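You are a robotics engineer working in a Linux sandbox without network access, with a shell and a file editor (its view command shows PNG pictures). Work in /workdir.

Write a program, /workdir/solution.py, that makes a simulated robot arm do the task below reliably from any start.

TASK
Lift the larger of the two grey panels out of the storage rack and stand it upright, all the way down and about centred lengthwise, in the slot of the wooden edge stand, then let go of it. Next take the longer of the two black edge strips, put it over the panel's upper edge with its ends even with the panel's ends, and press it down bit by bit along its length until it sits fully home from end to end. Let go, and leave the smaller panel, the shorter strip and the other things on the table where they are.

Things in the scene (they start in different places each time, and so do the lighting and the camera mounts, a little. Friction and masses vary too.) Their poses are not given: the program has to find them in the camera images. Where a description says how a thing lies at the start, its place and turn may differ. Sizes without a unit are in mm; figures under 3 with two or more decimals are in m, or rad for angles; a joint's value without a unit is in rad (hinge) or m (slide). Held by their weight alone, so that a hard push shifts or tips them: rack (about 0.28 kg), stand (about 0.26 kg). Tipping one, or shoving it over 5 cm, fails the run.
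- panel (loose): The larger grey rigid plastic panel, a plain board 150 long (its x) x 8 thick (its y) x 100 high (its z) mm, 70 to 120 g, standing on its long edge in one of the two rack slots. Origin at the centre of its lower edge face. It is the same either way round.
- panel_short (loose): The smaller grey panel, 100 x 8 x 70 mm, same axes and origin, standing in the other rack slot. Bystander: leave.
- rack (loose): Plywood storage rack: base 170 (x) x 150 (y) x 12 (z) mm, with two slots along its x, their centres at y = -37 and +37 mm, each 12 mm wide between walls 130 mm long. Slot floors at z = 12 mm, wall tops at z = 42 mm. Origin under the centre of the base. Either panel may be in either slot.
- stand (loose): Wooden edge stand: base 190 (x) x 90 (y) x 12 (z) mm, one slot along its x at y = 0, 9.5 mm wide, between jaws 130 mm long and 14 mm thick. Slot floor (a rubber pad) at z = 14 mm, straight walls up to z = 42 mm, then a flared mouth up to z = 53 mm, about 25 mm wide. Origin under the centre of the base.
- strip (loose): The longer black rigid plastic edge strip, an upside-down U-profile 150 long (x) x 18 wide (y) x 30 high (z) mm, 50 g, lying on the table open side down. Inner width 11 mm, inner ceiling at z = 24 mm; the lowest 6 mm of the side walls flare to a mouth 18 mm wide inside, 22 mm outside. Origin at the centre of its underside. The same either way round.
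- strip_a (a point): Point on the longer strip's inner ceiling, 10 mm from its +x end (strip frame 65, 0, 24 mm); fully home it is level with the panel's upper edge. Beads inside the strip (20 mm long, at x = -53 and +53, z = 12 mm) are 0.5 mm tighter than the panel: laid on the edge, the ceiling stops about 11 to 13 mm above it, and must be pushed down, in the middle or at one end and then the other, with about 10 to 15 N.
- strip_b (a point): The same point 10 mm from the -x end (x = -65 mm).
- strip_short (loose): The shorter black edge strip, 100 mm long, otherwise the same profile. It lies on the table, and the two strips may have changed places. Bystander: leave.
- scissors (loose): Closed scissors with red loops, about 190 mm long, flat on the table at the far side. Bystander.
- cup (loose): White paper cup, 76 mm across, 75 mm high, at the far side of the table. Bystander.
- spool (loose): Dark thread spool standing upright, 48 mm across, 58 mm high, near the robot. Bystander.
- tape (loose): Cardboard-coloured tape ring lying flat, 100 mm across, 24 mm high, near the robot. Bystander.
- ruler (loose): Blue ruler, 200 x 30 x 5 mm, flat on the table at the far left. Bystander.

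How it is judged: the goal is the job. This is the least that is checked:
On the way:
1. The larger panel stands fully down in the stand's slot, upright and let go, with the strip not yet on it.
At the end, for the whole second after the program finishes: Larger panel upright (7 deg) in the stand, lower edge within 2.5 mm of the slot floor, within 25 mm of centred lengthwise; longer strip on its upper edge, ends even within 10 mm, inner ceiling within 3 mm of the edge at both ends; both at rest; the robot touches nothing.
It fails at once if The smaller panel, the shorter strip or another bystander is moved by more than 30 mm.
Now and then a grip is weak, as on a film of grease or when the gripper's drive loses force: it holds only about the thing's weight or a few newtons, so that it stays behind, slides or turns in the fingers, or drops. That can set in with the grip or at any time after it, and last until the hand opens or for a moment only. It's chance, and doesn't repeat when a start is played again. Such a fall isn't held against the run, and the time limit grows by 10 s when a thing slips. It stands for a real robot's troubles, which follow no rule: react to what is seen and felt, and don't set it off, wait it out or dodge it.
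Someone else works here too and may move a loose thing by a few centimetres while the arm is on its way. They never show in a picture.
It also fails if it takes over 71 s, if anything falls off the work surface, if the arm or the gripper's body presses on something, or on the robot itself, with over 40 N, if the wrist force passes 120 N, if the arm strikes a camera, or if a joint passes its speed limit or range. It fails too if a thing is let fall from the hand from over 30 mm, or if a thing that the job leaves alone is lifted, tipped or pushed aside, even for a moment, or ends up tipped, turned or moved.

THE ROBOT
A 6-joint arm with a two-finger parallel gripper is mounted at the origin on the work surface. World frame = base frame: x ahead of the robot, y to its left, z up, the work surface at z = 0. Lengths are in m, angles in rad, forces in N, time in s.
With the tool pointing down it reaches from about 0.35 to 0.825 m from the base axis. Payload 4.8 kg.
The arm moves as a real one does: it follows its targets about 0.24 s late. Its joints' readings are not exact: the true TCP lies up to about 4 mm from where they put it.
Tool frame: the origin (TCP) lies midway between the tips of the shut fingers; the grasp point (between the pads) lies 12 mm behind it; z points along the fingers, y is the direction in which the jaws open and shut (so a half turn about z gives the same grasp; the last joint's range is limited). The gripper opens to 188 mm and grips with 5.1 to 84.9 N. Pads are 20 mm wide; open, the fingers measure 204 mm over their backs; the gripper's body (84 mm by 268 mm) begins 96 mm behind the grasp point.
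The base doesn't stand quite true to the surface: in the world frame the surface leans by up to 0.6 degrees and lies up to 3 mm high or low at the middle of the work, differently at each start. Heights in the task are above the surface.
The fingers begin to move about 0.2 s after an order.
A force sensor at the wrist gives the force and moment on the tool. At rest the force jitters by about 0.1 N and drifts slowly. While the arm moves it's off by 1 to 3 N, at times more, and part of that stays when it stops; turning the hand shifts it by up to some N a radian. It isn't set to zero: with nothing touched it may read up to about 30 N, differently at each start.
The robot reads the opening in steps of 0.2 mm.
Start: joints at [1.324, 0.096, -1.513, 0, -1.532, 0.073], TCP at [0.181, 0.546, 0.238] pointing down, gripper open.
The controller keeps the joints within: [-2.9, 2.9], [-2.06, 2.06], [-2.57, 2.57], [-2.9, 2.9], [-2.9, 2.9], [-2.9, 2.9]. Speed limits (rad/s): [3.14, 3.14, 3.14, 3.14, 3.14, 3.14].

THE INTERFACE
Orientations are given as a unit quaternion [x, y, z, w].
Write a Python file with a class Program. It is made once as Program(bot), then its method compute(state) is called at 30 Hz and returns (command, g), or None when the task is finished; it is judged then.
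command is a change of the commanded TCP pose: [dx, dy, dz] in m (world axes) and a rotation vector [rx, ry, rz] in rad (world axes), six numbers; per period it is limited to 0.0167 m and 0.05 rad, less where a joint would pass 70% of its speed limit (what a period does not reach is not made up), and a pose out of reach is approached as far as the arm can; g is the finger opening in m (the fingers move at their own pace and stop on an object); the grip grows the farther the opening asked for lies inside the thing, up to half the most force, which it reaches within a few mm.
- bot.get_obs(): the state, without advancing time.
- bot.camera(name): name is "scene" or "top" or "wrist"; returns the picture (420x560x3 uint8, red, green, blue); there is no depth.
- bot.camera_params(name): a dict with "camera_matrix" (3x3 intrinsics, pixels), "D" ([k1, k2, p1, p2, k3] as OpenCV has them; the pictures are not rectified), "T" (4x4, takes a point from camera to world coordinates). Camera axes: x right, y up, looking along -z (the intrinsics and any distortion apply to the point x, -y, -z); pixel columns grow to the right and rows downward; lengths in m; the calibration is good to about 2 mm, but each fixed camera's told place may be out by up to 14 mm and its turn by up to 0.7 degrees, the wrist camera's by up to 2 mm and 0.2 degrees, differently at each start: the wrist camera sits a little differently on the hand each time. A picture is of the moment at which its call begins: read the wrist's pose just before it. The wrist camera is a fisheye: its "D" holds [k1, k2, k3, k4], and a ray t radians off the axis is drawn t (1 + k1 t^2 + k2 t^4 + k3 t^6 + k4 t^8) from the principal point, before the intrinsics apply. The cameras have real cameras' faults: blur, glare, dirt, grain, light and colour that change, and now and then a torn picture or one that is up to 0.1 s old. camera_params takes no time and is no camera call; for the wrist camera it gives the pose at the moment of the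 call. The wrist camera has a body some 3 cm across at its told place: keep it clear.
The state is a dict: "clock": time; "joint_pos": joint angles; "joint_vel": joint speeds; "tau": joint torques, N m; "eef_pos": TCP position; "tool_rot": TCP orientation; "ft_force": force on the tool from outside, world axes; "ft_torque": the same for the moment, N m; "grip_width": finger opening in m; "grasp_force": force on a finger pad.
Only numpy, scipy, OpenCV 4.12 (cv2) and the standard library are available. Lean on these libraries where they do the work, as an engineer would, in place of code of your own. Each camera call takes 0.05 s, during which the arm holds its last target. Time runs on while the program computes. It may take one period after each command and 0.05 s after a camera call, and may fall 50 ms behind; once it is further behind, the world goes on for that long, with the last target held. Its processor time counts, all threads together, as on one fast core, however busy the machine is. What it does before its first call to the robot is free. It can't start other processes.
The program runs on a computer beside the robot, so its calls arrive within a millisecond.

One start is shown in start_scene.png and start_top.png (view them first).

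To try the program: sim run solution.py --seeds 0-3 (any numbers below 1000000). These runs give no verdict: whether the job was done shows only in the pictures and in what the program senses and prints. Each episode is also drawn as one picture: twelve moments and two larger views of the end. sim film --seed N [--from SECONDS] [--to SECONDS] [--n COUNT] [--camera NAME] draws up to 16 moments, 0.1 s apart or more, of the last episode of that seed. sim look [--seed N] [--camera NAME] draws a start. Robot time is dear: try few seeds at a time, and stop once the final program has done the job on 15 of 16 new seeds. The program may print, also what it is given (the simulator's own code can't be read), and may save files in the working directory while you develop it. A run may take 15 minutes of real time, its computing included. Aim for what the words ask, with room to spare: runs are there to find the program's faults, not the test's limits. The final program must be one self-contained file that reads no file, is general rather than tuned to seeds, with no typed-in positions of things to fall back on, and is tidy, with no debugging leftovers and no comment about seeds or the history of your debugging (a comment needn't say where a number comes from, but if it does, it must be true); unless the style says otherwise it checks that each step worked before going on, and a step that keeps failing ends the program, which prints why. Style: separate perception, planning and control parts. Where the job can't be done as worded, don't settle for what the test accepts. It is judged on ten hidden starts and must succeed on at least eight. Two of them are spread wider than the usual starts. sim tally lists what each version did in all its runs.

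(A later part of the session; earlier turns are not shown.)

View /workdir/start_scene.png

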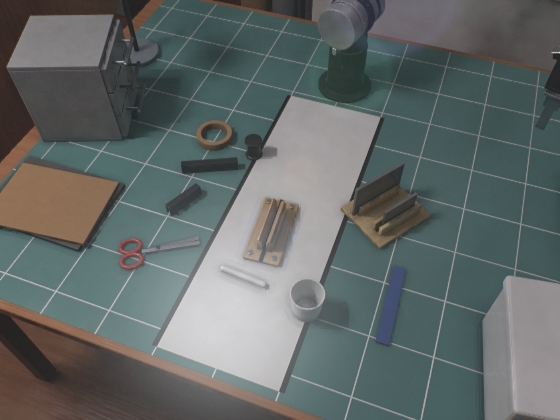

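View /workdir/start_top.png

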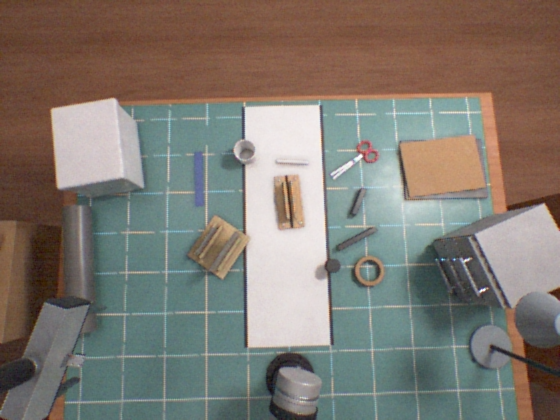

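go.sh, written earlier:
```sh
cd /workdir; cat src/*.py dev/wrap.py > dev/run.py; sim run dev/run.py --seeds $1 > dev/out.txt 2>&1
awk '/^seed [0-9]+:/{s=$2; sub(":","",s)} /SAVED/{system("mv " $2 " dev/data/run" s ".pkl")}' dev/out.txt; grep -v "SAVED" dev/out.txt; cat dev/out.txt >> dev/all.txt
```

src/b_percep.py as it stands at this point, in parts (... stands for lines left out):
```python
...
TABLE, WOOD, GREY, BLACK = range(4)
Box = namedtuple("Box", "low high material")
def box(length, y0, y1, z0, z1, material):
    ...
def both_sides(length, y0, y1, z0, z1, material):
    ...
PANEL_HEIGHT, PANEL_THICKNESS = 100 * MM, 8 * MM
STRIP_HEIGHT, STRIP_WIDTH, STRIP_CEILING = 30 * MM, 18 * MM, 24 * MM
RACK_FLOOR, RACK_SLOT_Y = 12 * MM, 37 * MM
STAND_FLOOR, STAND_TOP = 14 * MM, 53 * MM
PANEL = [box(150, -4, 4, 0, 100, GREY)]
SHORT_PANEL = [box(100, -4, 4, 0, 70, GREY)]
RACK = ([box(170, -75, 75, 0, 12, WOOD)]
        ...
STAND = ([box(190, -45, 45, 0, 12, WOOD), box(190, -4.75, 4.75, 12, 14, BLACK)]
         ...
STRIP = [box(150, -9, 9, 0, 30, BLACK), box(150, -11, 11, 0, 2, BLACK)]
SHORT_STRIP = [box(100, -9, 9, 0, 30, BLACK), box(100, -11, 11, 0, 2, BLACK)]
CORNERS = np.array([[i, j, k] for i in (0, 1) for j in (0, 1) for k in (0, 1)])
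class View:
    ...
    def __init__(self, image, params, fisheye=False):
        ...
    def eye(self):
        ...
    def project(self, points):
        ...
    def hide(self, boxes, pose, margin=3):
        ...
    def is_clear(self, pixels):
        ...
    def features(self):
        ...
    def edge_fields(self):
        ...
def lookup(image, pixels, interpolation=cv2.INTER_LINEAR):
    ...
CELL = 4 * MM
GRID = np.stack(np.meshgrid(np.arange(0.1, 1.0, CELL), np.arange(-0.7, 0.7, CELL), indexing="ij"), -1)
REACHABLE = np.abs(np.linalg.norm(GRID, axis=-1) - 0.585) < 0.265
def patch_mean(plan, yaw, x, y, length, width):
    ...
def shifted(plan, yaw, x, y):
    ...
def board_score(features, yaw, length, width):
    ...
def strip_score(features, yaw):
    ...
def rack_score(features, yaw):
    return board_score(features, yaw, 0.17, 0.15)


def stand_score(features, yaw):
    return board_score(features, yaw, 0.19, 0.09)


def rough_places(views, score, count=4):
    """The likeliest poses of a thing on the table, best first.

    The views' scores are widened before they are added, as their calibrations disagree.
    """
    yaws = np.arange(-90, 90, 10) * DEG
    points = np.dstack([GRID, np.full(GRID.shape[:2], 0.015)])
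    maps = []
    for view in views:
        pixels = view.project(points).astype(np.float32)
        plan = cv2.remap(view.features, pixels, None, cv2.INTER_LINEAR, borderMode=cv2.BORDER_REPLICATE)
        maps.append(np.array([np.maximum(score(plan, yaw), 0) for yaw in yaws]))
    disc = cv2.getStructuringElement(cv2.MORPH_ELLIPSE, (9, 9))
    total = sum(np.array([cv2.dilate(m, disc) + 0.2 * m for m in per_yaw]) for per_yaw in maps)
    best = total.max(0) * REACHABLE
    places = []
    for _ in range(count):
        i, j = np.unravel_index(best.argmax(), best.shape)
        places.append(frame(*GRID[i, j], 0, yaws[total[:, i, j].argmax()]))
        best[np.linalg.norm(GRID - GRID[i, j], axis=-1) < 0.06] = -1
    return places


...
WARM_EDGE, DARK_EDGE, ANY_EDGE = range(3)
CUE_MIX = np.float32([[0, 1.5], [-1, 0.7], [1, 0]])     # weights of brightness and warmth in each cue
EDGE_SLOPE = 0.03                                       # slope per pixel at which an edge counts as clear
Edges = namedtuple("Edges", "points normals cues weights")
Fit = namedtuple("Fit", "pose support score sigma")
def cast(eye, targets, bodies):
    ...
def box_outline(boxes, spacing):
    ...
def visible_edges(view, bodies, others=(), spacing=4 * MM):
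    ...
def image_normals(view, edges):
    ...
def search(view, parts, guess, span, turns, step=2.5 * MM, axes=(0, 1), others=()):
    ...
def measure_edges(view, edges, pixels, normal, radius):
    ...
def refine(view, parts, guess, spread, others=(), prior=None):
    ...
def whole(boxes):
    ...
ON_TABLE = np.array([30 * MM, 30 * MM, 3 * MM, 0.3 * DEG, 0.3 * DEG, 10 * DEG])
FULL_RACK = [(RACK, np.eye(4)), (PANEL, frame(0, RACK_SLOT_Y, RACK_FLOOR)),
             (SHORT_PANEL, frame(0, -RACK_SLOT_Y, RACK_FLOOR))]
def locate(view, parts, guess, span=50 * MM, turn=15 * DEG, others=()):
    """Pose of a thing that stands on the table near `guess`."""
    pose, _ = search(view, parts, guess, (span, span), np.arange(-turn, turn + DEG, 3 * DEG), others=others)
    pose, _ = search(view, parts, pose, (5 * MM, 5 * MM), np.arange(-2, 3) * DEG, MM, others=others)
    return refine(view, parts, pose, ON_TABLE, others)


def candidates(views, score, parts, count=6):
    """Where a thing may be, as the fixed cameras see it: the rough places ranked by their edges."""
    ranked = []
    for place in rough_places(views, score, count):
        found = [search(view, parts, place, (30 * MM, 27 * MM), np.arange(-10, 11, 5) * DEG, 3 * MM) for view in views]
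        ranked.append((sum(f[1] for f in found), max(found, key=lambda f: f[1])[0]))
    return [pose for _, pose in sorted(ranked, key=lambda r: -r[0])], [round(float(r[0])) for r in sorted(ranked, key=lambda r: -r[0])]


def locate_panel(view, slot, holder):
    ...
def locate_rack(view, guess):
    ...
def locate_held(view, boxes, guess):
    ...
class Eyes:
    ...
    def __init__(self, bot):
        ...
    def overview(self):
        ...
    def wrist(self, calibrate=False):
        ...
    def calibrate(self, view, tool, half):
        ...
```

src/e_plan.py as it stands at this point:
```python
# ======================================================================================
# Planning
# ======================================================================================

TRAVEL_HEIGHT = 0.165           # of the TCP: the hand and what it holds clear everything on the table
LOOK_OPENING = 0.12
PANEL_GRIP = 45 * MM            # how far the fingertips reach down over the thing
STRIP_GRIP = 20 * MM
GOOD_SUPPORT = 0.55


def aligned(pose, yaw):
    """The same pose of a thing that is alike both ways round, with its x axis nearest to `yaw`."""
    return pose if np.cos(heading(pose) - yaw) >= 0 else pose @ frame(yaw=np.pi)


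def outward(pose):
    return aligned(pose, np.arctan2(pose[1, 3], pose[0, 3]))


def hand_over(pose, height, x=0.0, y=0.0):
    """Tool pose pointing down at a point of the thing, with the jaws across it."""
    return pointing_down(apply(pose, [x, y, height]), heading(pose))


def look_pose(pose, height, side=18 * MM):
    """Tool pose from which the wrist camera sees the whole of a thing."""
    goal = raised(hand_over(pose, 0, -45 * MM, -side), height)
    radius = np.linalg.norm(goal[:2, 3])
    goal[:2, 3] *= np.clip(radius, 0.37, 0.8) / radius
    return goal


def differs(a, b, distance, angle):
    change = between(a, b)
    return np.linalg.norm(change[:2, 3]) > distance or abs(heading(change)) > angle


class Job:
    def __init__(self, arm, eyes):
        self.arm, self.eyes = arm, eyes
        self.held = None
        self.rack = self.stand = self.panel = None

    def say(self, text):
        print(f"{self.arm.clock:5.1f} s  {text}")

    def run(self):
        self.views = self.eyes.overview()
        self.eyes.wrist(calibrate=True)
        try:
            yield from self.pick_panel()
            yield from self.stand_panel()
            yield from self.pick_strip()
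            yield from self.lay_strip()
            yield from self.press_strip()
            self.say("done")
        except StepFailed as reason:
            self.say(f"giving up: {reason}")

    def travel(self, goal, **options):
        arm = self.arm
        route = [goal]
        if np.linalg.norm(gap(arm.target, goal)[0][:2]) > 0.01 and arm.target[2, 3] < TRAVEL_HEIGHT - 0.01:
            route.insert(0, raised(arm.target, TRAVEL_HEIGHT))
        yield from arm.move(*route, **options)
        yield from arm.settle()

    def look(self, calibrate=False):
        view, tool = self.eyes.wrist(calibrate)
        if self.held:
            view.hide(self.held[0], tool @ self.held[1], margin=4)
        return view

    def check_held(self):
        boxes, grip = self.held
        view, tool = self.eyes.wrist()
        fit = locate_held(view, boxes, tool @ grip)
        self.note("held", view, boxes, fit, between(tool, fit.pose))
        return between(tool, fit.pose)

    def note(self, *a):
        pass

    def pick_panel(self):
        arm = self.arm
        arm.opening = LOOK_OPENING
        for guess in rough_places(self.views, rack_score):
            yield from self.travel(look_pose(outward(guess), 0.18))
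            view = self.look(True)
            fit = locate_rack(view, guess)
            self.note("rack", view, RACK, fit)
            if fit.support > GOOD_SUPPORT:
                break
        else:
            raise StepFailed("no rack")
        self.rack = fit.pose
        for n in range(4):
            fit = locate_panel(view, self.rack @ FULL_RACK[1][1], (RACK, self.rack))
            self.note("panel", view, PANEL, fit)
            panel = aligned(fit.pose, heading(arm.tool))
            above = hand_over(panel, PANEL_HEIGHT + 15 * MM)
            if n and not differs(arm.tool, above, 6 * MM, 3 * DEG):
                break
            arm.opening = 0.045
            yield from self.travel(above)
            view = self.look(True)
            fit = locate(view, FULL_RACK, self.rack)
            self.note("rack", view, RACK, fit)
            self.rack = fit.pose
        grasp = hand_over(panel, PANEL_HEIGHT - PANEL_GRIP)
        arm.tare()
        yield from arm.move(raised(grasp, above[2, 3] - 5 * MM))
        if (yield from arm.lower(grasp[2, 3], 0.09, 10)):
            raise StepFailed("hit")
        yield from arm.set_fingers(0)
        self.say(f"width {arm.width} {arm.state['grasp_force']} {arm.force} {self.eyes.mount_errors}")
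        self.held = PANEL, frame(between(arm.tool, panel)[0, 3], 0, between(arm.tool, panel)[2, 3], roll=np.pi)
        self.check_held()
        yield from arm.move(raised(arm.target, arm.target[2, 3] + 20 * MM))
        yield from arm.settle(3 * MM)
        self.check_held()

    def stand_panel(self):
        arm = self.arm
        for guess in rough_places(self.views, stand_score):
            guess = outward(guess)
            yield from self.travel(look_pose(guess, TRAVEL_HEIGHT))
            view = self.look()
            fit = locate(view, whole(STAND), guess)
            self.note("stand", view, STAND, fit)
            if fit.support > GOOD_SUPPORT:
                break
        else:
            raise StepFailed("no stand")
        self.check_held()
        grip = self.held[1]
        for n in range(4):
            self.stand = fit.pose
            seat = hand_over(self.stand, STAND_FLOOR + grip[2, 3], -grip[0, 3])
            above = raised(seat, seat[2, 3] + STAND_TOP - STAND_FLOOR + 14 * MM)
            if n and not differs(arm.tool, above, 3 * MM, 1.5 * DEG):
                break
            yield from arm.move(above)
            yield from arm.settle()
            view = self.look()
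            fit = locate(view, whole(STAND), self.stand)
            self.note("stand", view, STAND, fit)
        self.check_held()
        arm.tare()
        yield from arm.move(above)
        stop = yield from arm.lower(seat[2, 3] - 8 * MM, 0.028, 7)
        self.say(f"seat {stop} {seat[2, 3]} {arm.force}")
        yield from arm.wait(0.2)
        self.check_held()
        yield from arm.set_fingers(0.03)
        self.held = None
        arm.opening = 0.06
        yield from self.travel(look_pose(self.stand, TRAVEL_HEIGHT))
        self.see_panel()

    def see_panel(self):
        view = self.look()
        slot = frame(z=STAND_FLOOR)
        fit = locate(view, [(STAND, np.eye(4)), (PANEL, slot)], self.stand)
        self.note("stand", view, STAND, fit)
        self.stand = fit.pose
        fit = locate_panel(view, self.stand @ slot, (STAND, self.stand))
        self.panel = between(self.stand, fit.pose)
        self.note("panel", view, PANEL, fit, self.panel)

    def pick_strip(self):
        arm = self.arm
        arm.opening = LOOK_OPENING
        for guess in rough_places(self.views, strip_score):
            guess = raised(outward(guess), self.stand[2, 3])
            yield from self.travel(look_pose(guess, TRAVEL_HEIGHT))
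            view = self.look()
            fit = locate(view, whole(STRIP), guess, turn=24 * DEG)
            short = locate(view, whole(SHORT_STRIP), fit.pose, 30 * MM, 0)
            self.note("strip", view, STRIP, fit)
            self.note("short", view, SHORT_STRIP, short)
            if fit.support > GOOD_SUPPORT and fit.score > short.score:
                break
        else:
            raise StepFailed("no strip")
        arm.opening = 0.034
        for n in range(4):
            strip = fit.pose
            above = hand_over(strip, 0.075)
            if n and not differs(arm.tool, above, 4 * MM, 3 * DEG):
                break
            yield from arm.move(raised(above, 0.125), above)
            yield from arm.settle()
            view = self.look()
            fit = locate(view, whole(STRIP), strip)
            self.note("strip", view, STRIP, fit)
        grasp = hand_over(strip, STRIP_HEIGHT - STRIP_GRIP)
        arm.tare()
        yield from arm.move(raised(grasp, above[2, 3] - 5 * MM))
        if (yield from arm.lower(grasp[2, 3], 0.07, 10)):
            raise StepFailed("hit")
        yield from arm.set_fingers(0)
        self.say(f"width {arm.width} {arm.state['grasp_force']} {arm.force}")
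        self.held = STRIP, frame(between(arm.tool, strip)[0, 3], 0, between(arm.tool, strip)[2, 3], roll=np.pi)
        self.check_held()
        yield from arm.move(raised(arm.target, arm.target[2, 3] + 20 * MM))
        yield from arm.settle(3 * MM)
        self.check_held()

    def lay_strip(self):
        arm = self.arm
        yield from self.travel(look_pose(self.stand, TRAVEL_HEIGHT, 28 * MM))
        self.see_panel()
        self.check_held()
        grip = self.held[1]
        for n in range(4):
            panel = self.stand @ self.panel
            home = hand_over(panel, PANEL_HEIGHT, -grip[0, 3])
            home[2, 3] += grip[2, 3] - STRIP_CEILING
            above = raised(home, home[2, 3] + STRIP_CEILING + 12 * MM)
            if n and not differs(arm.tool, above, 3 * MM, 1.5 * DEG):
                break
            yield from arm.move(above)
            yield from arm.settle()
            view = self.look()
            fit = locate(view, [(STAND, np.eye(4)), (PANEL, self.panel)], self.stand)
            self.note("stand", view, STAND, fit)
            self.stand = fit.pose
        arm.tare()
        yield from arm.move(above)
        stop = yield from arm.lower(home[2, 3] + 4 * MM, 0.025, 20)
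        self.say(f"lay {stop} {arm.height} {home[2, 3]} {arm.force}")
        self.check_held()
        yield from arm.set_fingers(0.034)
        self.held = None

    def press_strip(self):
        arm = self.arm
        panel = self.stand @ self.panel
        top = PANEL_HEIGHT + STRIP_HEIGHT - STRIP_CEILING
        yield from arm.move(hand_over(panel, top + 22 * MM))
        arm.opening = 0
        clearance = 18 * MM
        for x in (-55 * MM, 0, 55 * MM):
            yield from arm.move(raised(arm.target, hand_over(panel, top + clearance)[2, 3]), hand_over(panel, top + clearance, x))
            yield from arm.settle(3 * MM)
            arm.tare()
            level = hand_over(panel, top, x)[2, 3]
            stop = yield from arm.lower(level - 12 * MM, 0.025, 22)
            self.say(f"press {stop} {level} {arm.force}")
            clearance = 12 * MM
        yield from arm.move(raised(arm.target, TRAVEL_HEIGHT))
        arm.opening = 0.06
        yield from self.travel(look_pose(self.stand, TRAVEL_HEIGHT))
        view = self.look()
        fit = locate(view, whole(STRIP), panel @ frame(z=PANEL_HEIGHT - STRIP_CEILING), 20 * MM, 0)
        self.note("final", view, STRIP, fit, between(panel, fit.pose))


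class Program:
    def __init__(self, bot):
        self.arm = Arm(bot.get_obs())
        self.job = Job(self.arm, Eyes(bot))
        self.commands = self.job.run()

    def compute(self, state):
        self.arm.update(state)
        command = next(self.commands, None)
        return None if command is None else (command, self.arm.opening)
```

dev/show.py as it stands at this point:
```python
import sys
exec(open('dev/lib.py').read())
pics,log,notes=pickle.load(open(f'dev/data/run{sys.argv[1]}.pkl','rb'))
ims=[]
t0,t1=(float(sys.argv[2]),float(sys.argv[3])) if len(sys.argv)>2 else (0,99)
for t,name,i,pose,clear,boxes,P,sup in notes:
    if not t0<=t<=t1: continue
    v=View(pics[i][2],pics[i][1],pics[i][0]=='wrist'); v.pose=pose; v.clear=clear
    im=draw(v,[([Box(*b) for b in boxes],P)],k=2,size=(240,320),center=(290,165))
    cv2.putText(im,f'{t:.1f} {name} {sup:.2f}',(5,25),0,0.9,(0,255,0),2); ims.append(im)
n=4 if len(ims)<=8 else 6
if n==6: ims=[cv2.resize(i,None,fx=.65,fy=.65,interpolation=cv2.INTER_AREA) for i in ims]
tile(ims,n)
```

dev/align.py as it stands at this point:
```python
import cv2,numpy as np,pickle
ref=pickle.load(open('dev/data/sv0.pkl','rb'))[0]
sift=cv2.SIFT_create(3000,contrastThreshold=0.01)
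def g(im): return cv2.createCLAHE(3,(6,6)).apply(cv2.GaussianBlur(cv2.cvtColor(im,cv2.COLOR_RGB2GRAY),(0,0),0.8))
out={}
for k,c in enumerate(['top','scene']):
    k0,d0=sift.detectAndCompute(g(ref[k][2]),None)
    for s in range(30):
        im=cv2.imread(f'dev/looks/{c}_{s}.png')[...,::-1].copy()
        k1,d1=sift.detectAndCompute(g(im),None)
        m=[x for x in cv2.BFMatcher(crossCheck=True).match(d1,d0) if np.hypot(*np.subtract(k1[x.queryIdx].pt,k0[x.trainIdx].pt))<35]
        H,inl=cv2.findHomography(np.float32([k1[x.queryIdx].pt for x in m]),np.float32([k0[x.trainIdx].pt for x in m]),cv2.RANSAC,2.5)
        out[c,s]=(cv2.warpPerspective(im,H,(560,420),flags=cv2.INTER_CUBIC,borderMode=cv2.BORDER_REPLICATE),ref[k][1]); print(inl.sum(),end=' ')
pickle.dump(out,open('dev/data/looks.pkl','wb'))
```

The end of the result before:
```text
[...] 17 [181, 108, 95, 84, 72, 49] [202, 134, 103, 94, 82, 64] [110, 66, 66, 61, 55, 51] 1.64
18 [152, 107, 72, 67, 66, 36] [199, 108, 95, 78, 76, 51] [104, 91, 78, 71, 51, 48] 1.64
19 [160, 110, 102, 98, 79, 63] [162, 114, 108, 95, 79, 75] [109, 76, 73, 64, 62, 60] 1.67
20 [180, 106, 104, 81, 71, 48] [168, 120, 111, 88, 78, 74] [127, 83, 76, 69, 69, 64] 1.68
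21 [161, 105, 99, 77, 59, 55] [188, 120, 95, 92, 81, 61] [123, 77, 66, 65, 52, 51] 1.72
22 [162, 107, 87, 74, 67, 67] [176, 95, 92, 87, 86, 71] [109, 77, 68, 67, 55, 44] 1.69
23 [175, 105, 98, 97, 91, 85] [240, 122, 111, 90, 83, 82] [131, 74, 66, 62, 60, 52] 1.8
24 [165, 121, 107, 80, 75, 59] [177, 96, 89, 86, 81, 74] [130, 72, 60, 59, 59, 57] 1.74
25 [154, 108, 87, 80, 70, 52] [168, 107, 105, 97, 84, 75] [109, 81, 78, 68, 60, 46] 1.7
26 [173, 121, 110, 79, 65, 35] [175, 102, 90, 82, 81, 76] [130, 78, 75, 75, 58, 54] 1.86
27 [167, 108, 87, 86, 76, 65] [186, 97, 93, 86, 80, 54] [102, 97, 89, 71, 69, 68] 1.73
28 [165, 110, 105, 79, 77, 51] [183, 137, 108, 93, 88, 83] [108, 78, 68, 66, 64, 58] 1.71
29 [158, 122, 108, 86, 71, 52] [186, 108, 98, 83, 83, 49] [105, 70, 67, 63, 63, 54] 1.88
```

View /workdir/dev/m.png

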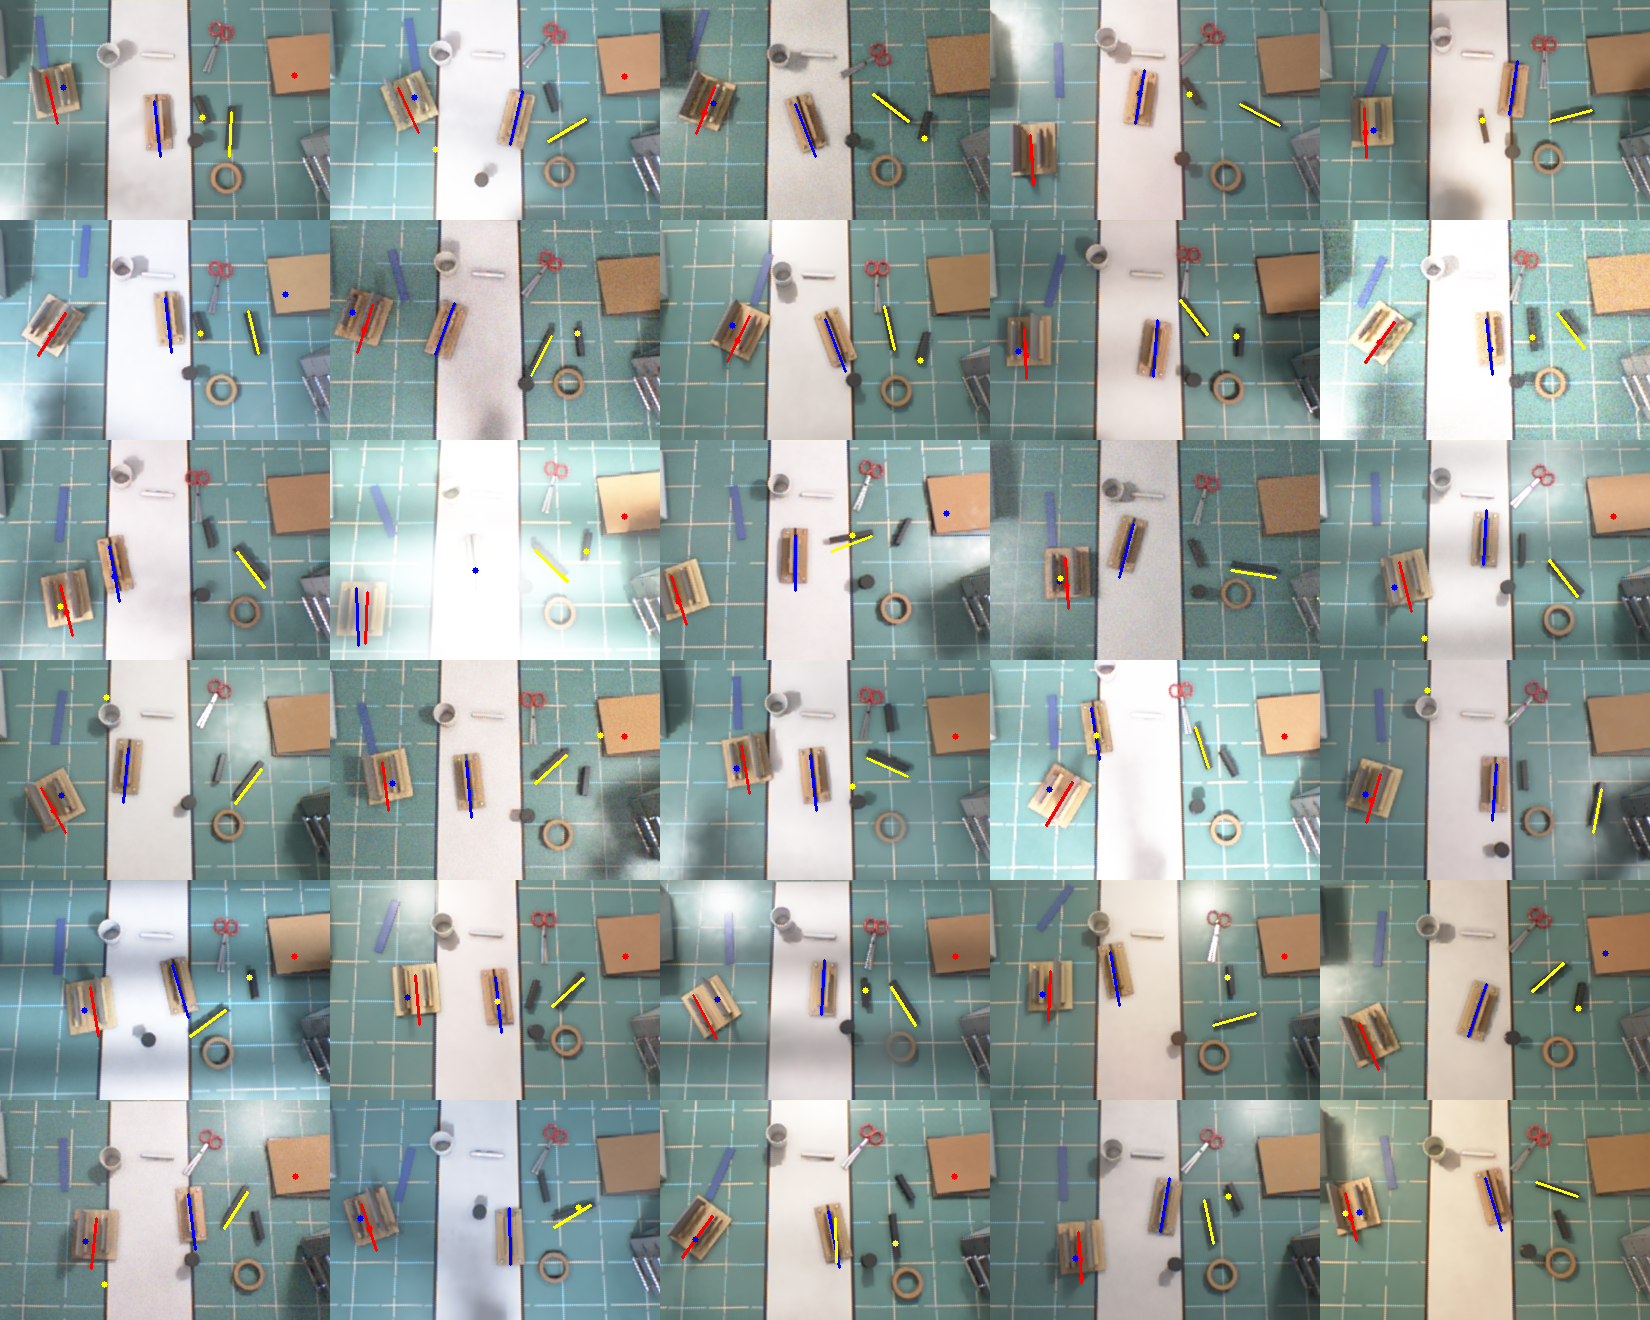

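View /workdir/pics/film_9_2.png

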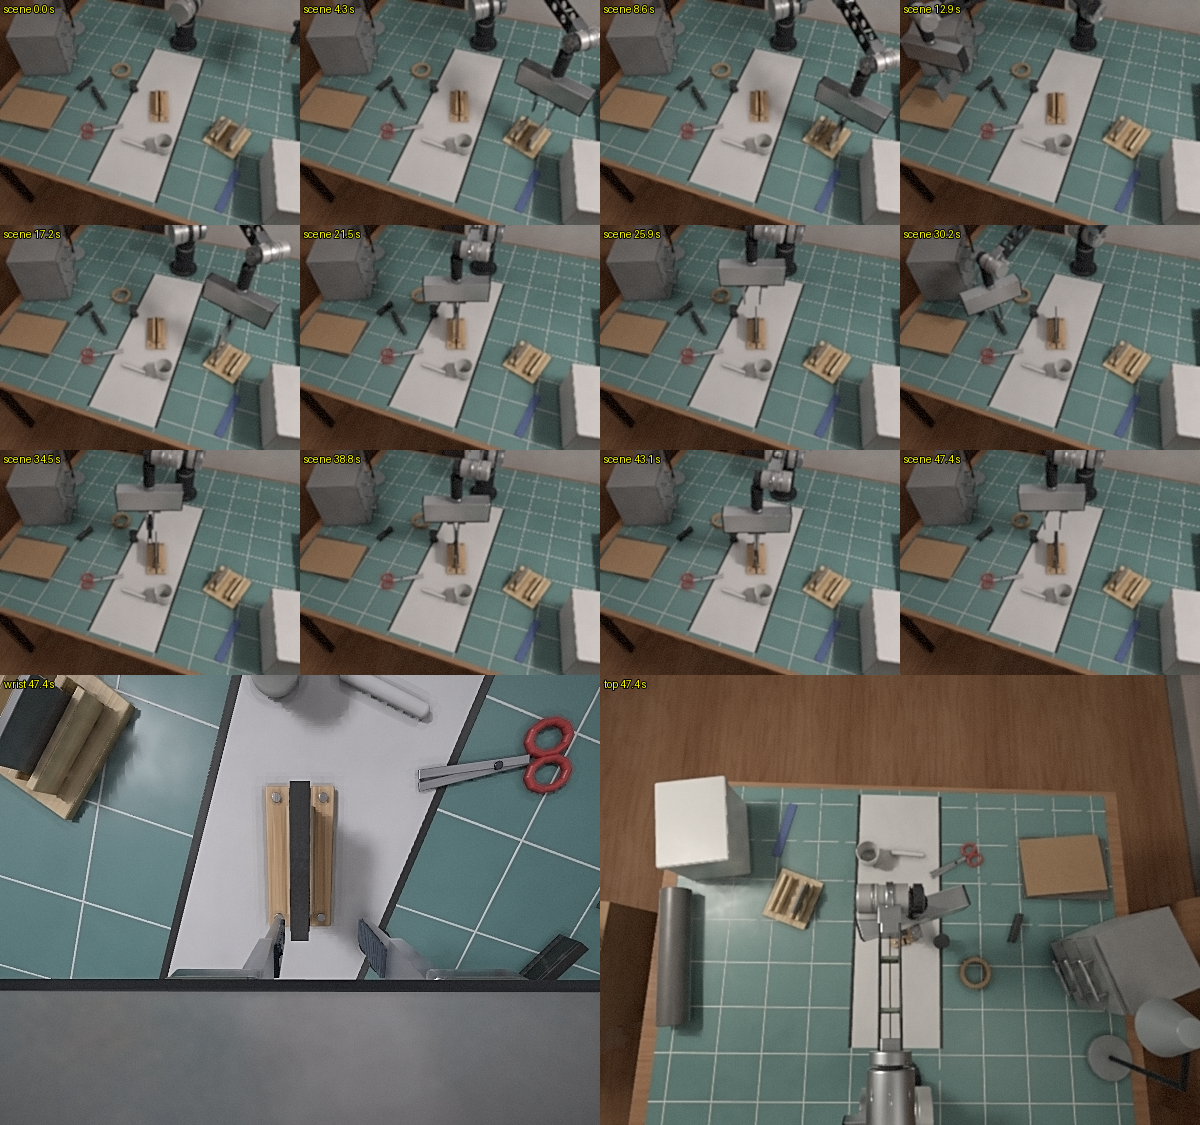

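```bash
cd /workdir; python3 - <<'E'
s=open('src/b_percep.py').read()
s=s.replace("def rough_places(views, score, count=4):","def rough_places(views, score, taken, count):")
s=s.replace('''    best = total.max(0) * REACHABLE
''','''    best = total.max(0) * REACHABLE
    for pose in taken:
        best[np.linalg.norm(GRID - pose[:2, 3], axis=-1) < 0.055] = -1
''')
s=s.replace("def candidates(views, score, parts, count=6):","def candidates(views, score, parts, taken=(), count=6):").replace("rough_places(views, score, count):\n        found","rough_places(views, score, taken, count):\n        found")
s=s.replace(", [round(float(r[0])) for r in sorted(ranked, key=lambda r: -r[0])]","")
open('src/b_percep.py','w').write(s)
s=open('src/e_plan.py').read()
s=s.replace("rough_places(self.views, rack_score)","candidates(self.views, rack_score, whole(RACK))")
s=s.replace("rough_places(self.views, stand_score)","candidates(self.views, stand_score, whole(STAND), [self.rack])")
s=s.replace("rough_places(self.views, strip_score)","candidates(self.views, strip_score, whole(STRIP), [self.rack,self.stand])")
open('src/e_plan.py','w').write(s)
E
cat > dev/t4.py <<'E'
exec(open('dev/lib.py').read())
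pics,_=pickle.load(open(f'dev/data/sv0.pkl','rb'))
ims=[]
for p in pics[:2]:
    v=View(p[2],p[1]); k=2.5; im=cv2.resize(p[2][...,::-1],None,fx=k,fy=k,interpolation=2)
    for x in (.3,.4,.5):
      for y in (-.4,-.5,-.6):
        for z in (0,.1,.2,.3):
            a=(v.project([x,y,z])*k).astype(int); cv2.circle(im,tuple(a),3,(0,int(z*800),255),-1)
            if z==0: cv2.putText(im,f'{x},{y}',tuple(a),0,.45,(255,255,0)); a0=a
            else: cv2.line(im,tuple(a0),tuple(a),(0,0,255))
    ims.append(im[400:1000,800:] if p[0]=='top' else im[:600,:600])
tile(ims,2)
E
python3 dev/t4.py; bash dev/go.sh 19,11,18,20 | grep -v "held\|short\|rack  "
```

View /workdir/dev/m.png

```text
seed 19: stopped at 20.02 s: the arm or the gripper's body pressed on something with over 40 N (gripper body/arm wrist3 on drawers_c1) (20.02 s, 1.5 s of it while the program computed)
  peaks (forces smoothed over 0.04 s; joint_speed as a share of its limit): {'wrist_N': 42.61, 'joint_speed': 0.38}
  printed:
         3.5 panel  [469.13 291.32  15.68 163.56   0.09  -0.35] sup 0.85 sc 54 [0.74 0.84 1.16]
         4.8 panel  [469.01 291.44  15.51 163.51   0.14  -0.36] sup 0.82 sc 56 [0.83 0.33 1.47]
      6.7 s  width 0.007807000000000001 42.3975545167923 [ 0.27 -0.17  0.34] [np.float64(-0.001615654357785744), np.float64(-0.0015749327408798896), np.float64(-0.0016201634658724526)]
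        10.6 stand  [494.11 -86.    -1.36  -2.73  -0.    -0.  ] sup 0.88 sc 103 [0.4  0.22 1.2 ]
        11.8 stand  [493.95 -85.86  -2.84  -2.89  -0.     0.  ] sup 0.94 sc 69 [0.39 0.23 1.41]
     14.2 s  seat 0.07061859783586107 0.06630610569885059 [-1.1   0.68 13.82]
        16.4 stand  [494.32 -86.03  -2.31  -2.85   0.06   0.14] sup 0.87 sc 111 [0.34 0.23 1.05]
        16.4 panel  [-1.75 -0.01 14.06 -0.02 -0.    0.05] sup 0.86 sc 40 [1.   0.96 1.49]
        19.2 strip  [ 423.52 -432.47   -1.2   -15.25   -0.      0.03] sup 0.82 sc 51 [0.52 0.26 1.81]
seed 11: ran (38.15 s, 2.02 s of it while the program computed)
  peaks (forces smoothed over 0.04 s; joint_speed as a share of its limit): {'wrist_N': 30.34, 'joint_speed': 0.5}
  printed:
         3.4 panel  [346.83 337.23   9.49 179.69   0.04   0.28] sup 0.80 sc 64 [0.76 0.42 1.18]
         4.8 panel  [346.98 337.29   9.01 179.75   0.05   0.31] sup 0.77 sc 50 [0.84 0.35 1.48]
      6.6 s  width 0.007807000000000001 42.4452942609787 [-0.09 -0.18  0.46] [np.float64(0.00016909978076124196), np.float64(0.00032601824959414854), np.float64(0.00016843624302292288)]
        10.5 stand  [498.79   9.77  -3.74   6.73  -0.    -0.1 ] sup 0.88 sc 111 [0.38 0.22 1.2 ]
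        11.8 stand  [498.79   9.99  -3.64   6.53   0.02  -0.1 ] sup 0.92 sc 66 [0.41 0.25 1.44]
     14.2 s  seat 0.06774966162106033 0.06547214492418016 [-0.86  0.68 13.83]
        16.5 stand  [499.23   9.78  -3.41   6.67   0.02  -0.37] sup 0.93 sc 124 [0.38 0.22 1.07]
        16.5 panel  [-0.21  0.01 14.69 -0.1   0.01 -0.03] sup 0.95 sc 51 [0.78 0.96 1.17]
        18.6 strip  [ 510.96 -246.56   -1.35   45.65    0.     -0.04] sup 0.94 sc 64 [0.59 0.23 1.92]
        20.2 strip  [ 511.1  -246.01   -0.82   45.7     0.01   -0.05] sup 0.82 sc 64 [0.56 0.2  2.43]
     22.0 s  width 0.017724 42.449436485767365 [-0.33  0.41  0.39]
        25.1 stand  [499.06   9.85  -4.68   6.67   0.05  -0.39] sup 0.82 sc 128 [0.38 0.26 1.24]
        25.1 panel  [-0.19 -0.08 14.47 -0.09  0.01 -0.01] sup 0.91 sc 56 [0.86 0.7  1.33]
        26.3 stand  [498.83  10.01  -3.98   6.67   0.07  -0.4 ] sup 0.93 sc 59 [0.41 0.3  1.61]
     28.1 s  lay None 0.10414543636094929 0.09672410118952372 [ 0.06  0.1  11.13]
     31.2 s  press 0.11946950976501501 0.11655793419613752 [-8.4  -0.11 27.11]
     33.2 s  press 0.11935721973798717 0.11648389296272149 [-1.11  0.53 24.7 ]
     35.1 s  press 0.11962523169351151 0.11640985172930546 [-1.83  0.99 25.7 ]
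        36.8 final  [ 0.09 -0.38 77.15  0.01  0.01  0.  ] sup 0.94 sc 57 [0.43 0.2  1.24]
     36.8 s  done
seed 18: ran (31.1 s, 2.02 s of it while the program computed)
  peaks (forces smoothed over 0.04 s; joint_speed as a share of its limit): {'wrist_N': 98.19, 'joint_speed': 0.42}; upsets: ['stand was moved 35 mm at 9.8 s']
  printed:
         4.0 panel  [440.48 239.14  17.26 150.18   0.12  -0.44] sup 0.82 sc 51 [0.78 0.88 1.21]
         5.4 panel  [440.39 239.58  17.13 150.12   0.04  -0.55] sup 0.77 sc 50 [0.84 0.34 1.47]
      7.2 s  width 0.007807000000000001 42.426257729530334 [-0.19 -0.03  0.64] [np.float64(-0.0002913826393568805), np.float64(-0.00016504155950215584), np.float64(-0.00015229395313744426)]
        10.7 stand  [728.26 167.94   5.57   9.58  -0.01  -0.08] sup 0.91 sc 119 [0.4  0.2  1.15]
        12.1 stand  [728.17 168.03   5.07   9.4   -0.02  -0.06] sup 0.93 sc 68 [0.4  0.23 1.43]
     14.5 s  seat 0.07750953989812713 0.07429633550418406 [-0.96  0.13 10.43]
        17.3 stand  [728.36 167.99   5.17   9.4   -0.06  -0.16] sup 0.89 sc 115 [0.37 0.22 1.08]
        17.3 panel  [-0.33  0.   14.3  -0.08  0.   -0.02] sup 0.85 sc 43 [0.84 0.96 1.34]
        19.8 strip  [ 645.   -227.      5.25   15.62   -0.      0.01] sup 0.35 sc 0 [0.97 0.42 2.43]
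        22.0 strip  [746.58 156.89   5.33   9.36   0.    -0.01] sup 0.55 sc 22 [1.12 0.32 2.93]
        24.0 strip  [770.01 153.34   5.17   8.59   0.01  -0.03] sup 0.51 sc 25 [0.88 0.28 2.94]
        25.8 strip  [758.33 150.56   5.05   7.49   0.01  -0.04] sup 0.69 sc 52 [0.56 0.26 2.86]
        27.6 strip  [752.77 146.95   5.     7.86   0.01  -0.04] sup 0.64 sc 44 [0.48 0.25 2.96]
        29.4 strip  [747.52 142.37   5.74   7.96   0.01  -0.03] sup 0.79 sc 68 [0.46 0.26 2.77]
     29.8 s  giving up: hit
seed 20: ran (38.6 s, 1.83 s of it while the program computed)
  peaks (forces smoothed over 0.04 s; joint_speed as a share of its limit): {'wrist_N': 25.59, 'joint_speed': 0.32}; upsets: ['stand was moved 26 mm at 5.8 s']
  printed:
         3.8 panel  [ 504.07  148.42   13.87 -169.85   -0.02    0.3 ] sup 0.87 sc 75 [0.74 0.36 1.14]
         5.1 panel  [ 503.88  148.66   13.47 -169.78   -0.04    0.06] sup 0.84 sc 59 [0.83 0.32 1.48]
      7.0 s  width 0.007807000000000001 42.431076765060425 [-0.07 -0.21  0.17] [np.float64(-0.000381199261017581), np.float64(-0.00028167209370272967), np.float64(-0.0003402388473440595)]
        10.4 stand  [540.91 -90.81   0.27  12.68   0.    -0.09] sup 0.88 sc 102 [0.35 0.26 1.14]
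        11.6 stand  [540.69 -90.7    0.76  12.28   0.01  -0.08] sup 0.88 sc 62 [0.42 0.28 1.55]
     14.0 s  seat 0.07235163663499104 0.0699239278859121 [-0.43  1.05 11.71]
        16.2 stand  [540.82 -90.62   2.25  12.4    0.04  -0.59] sup 0.85 sc 94 [0.4  0.24 1.07]
        16.2 panel  [ 0.3   0.03 14.75  0.08  0.02 -0.22] sup 0.90 sc 34 [0.78 0.92 1.17]
        18.5 strip  [ 439.67 -206.49    2.9   -55.47    0.01   -0.05] sup 0.91 sc 84 [0.53 0.21 1.87]
        19.9 strip  [ 439.46 -206.85    2.85  -55.49    0.02   -0.08] sup 0.90 sc 76 [0.48 0.19 2.32]
     21.8 s  width 0.017724 42.4500435590744 [-0.5  -0.02  0.86]
        25.3 stand  [541.13 -90.76   1.74  12.5    0.09  -0.66] sup 0.78 sc 102 [0.37 0.26 1.15]
        25.3 panel  [-0.08  0.42 14.61 -0.07  0.01  0.28] sup 0.76 sc 46 [0.78 0.6  1.21]
        26.5 stand  [540.95 -91.06   0.54  12.81   0.11  -0.66] sup 0.90 sc 57 [0.41 0.31 1.61]
     28.5 s  lay None 0.10919476608905423 0.1013625689655069 [ 0.08  0.51 12.34]
     31.6 s  press 0.12421816274785562 0.1212541527853846 [-2.58  0.26 23.58]
     33.6 s  press 0.12385932491202632 0.12114078568575831 [-0.21  0.02 24.07]
     35.6 s  press 0.12417008660644917 0.12102741858613202 [-1.53  1.12 24.58]
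        37.2 final  [ 0.26 -0.09 77.91 -0.29  0.01 -0.01] sup 0.95 sc 57 [0.43 0.19 1.21]
     37.2 s  done
seed 11 drawn, picture: /workdir/pics/film_13_11.png
seed 18 drawn, picture: /workdir/pics/film_13_18.png
seed 19 drawn, picture: /workdir/pics/film_13_19.png
seed 20 drawn, picture: /workdir/pics/film_13_20.png
4 run
```

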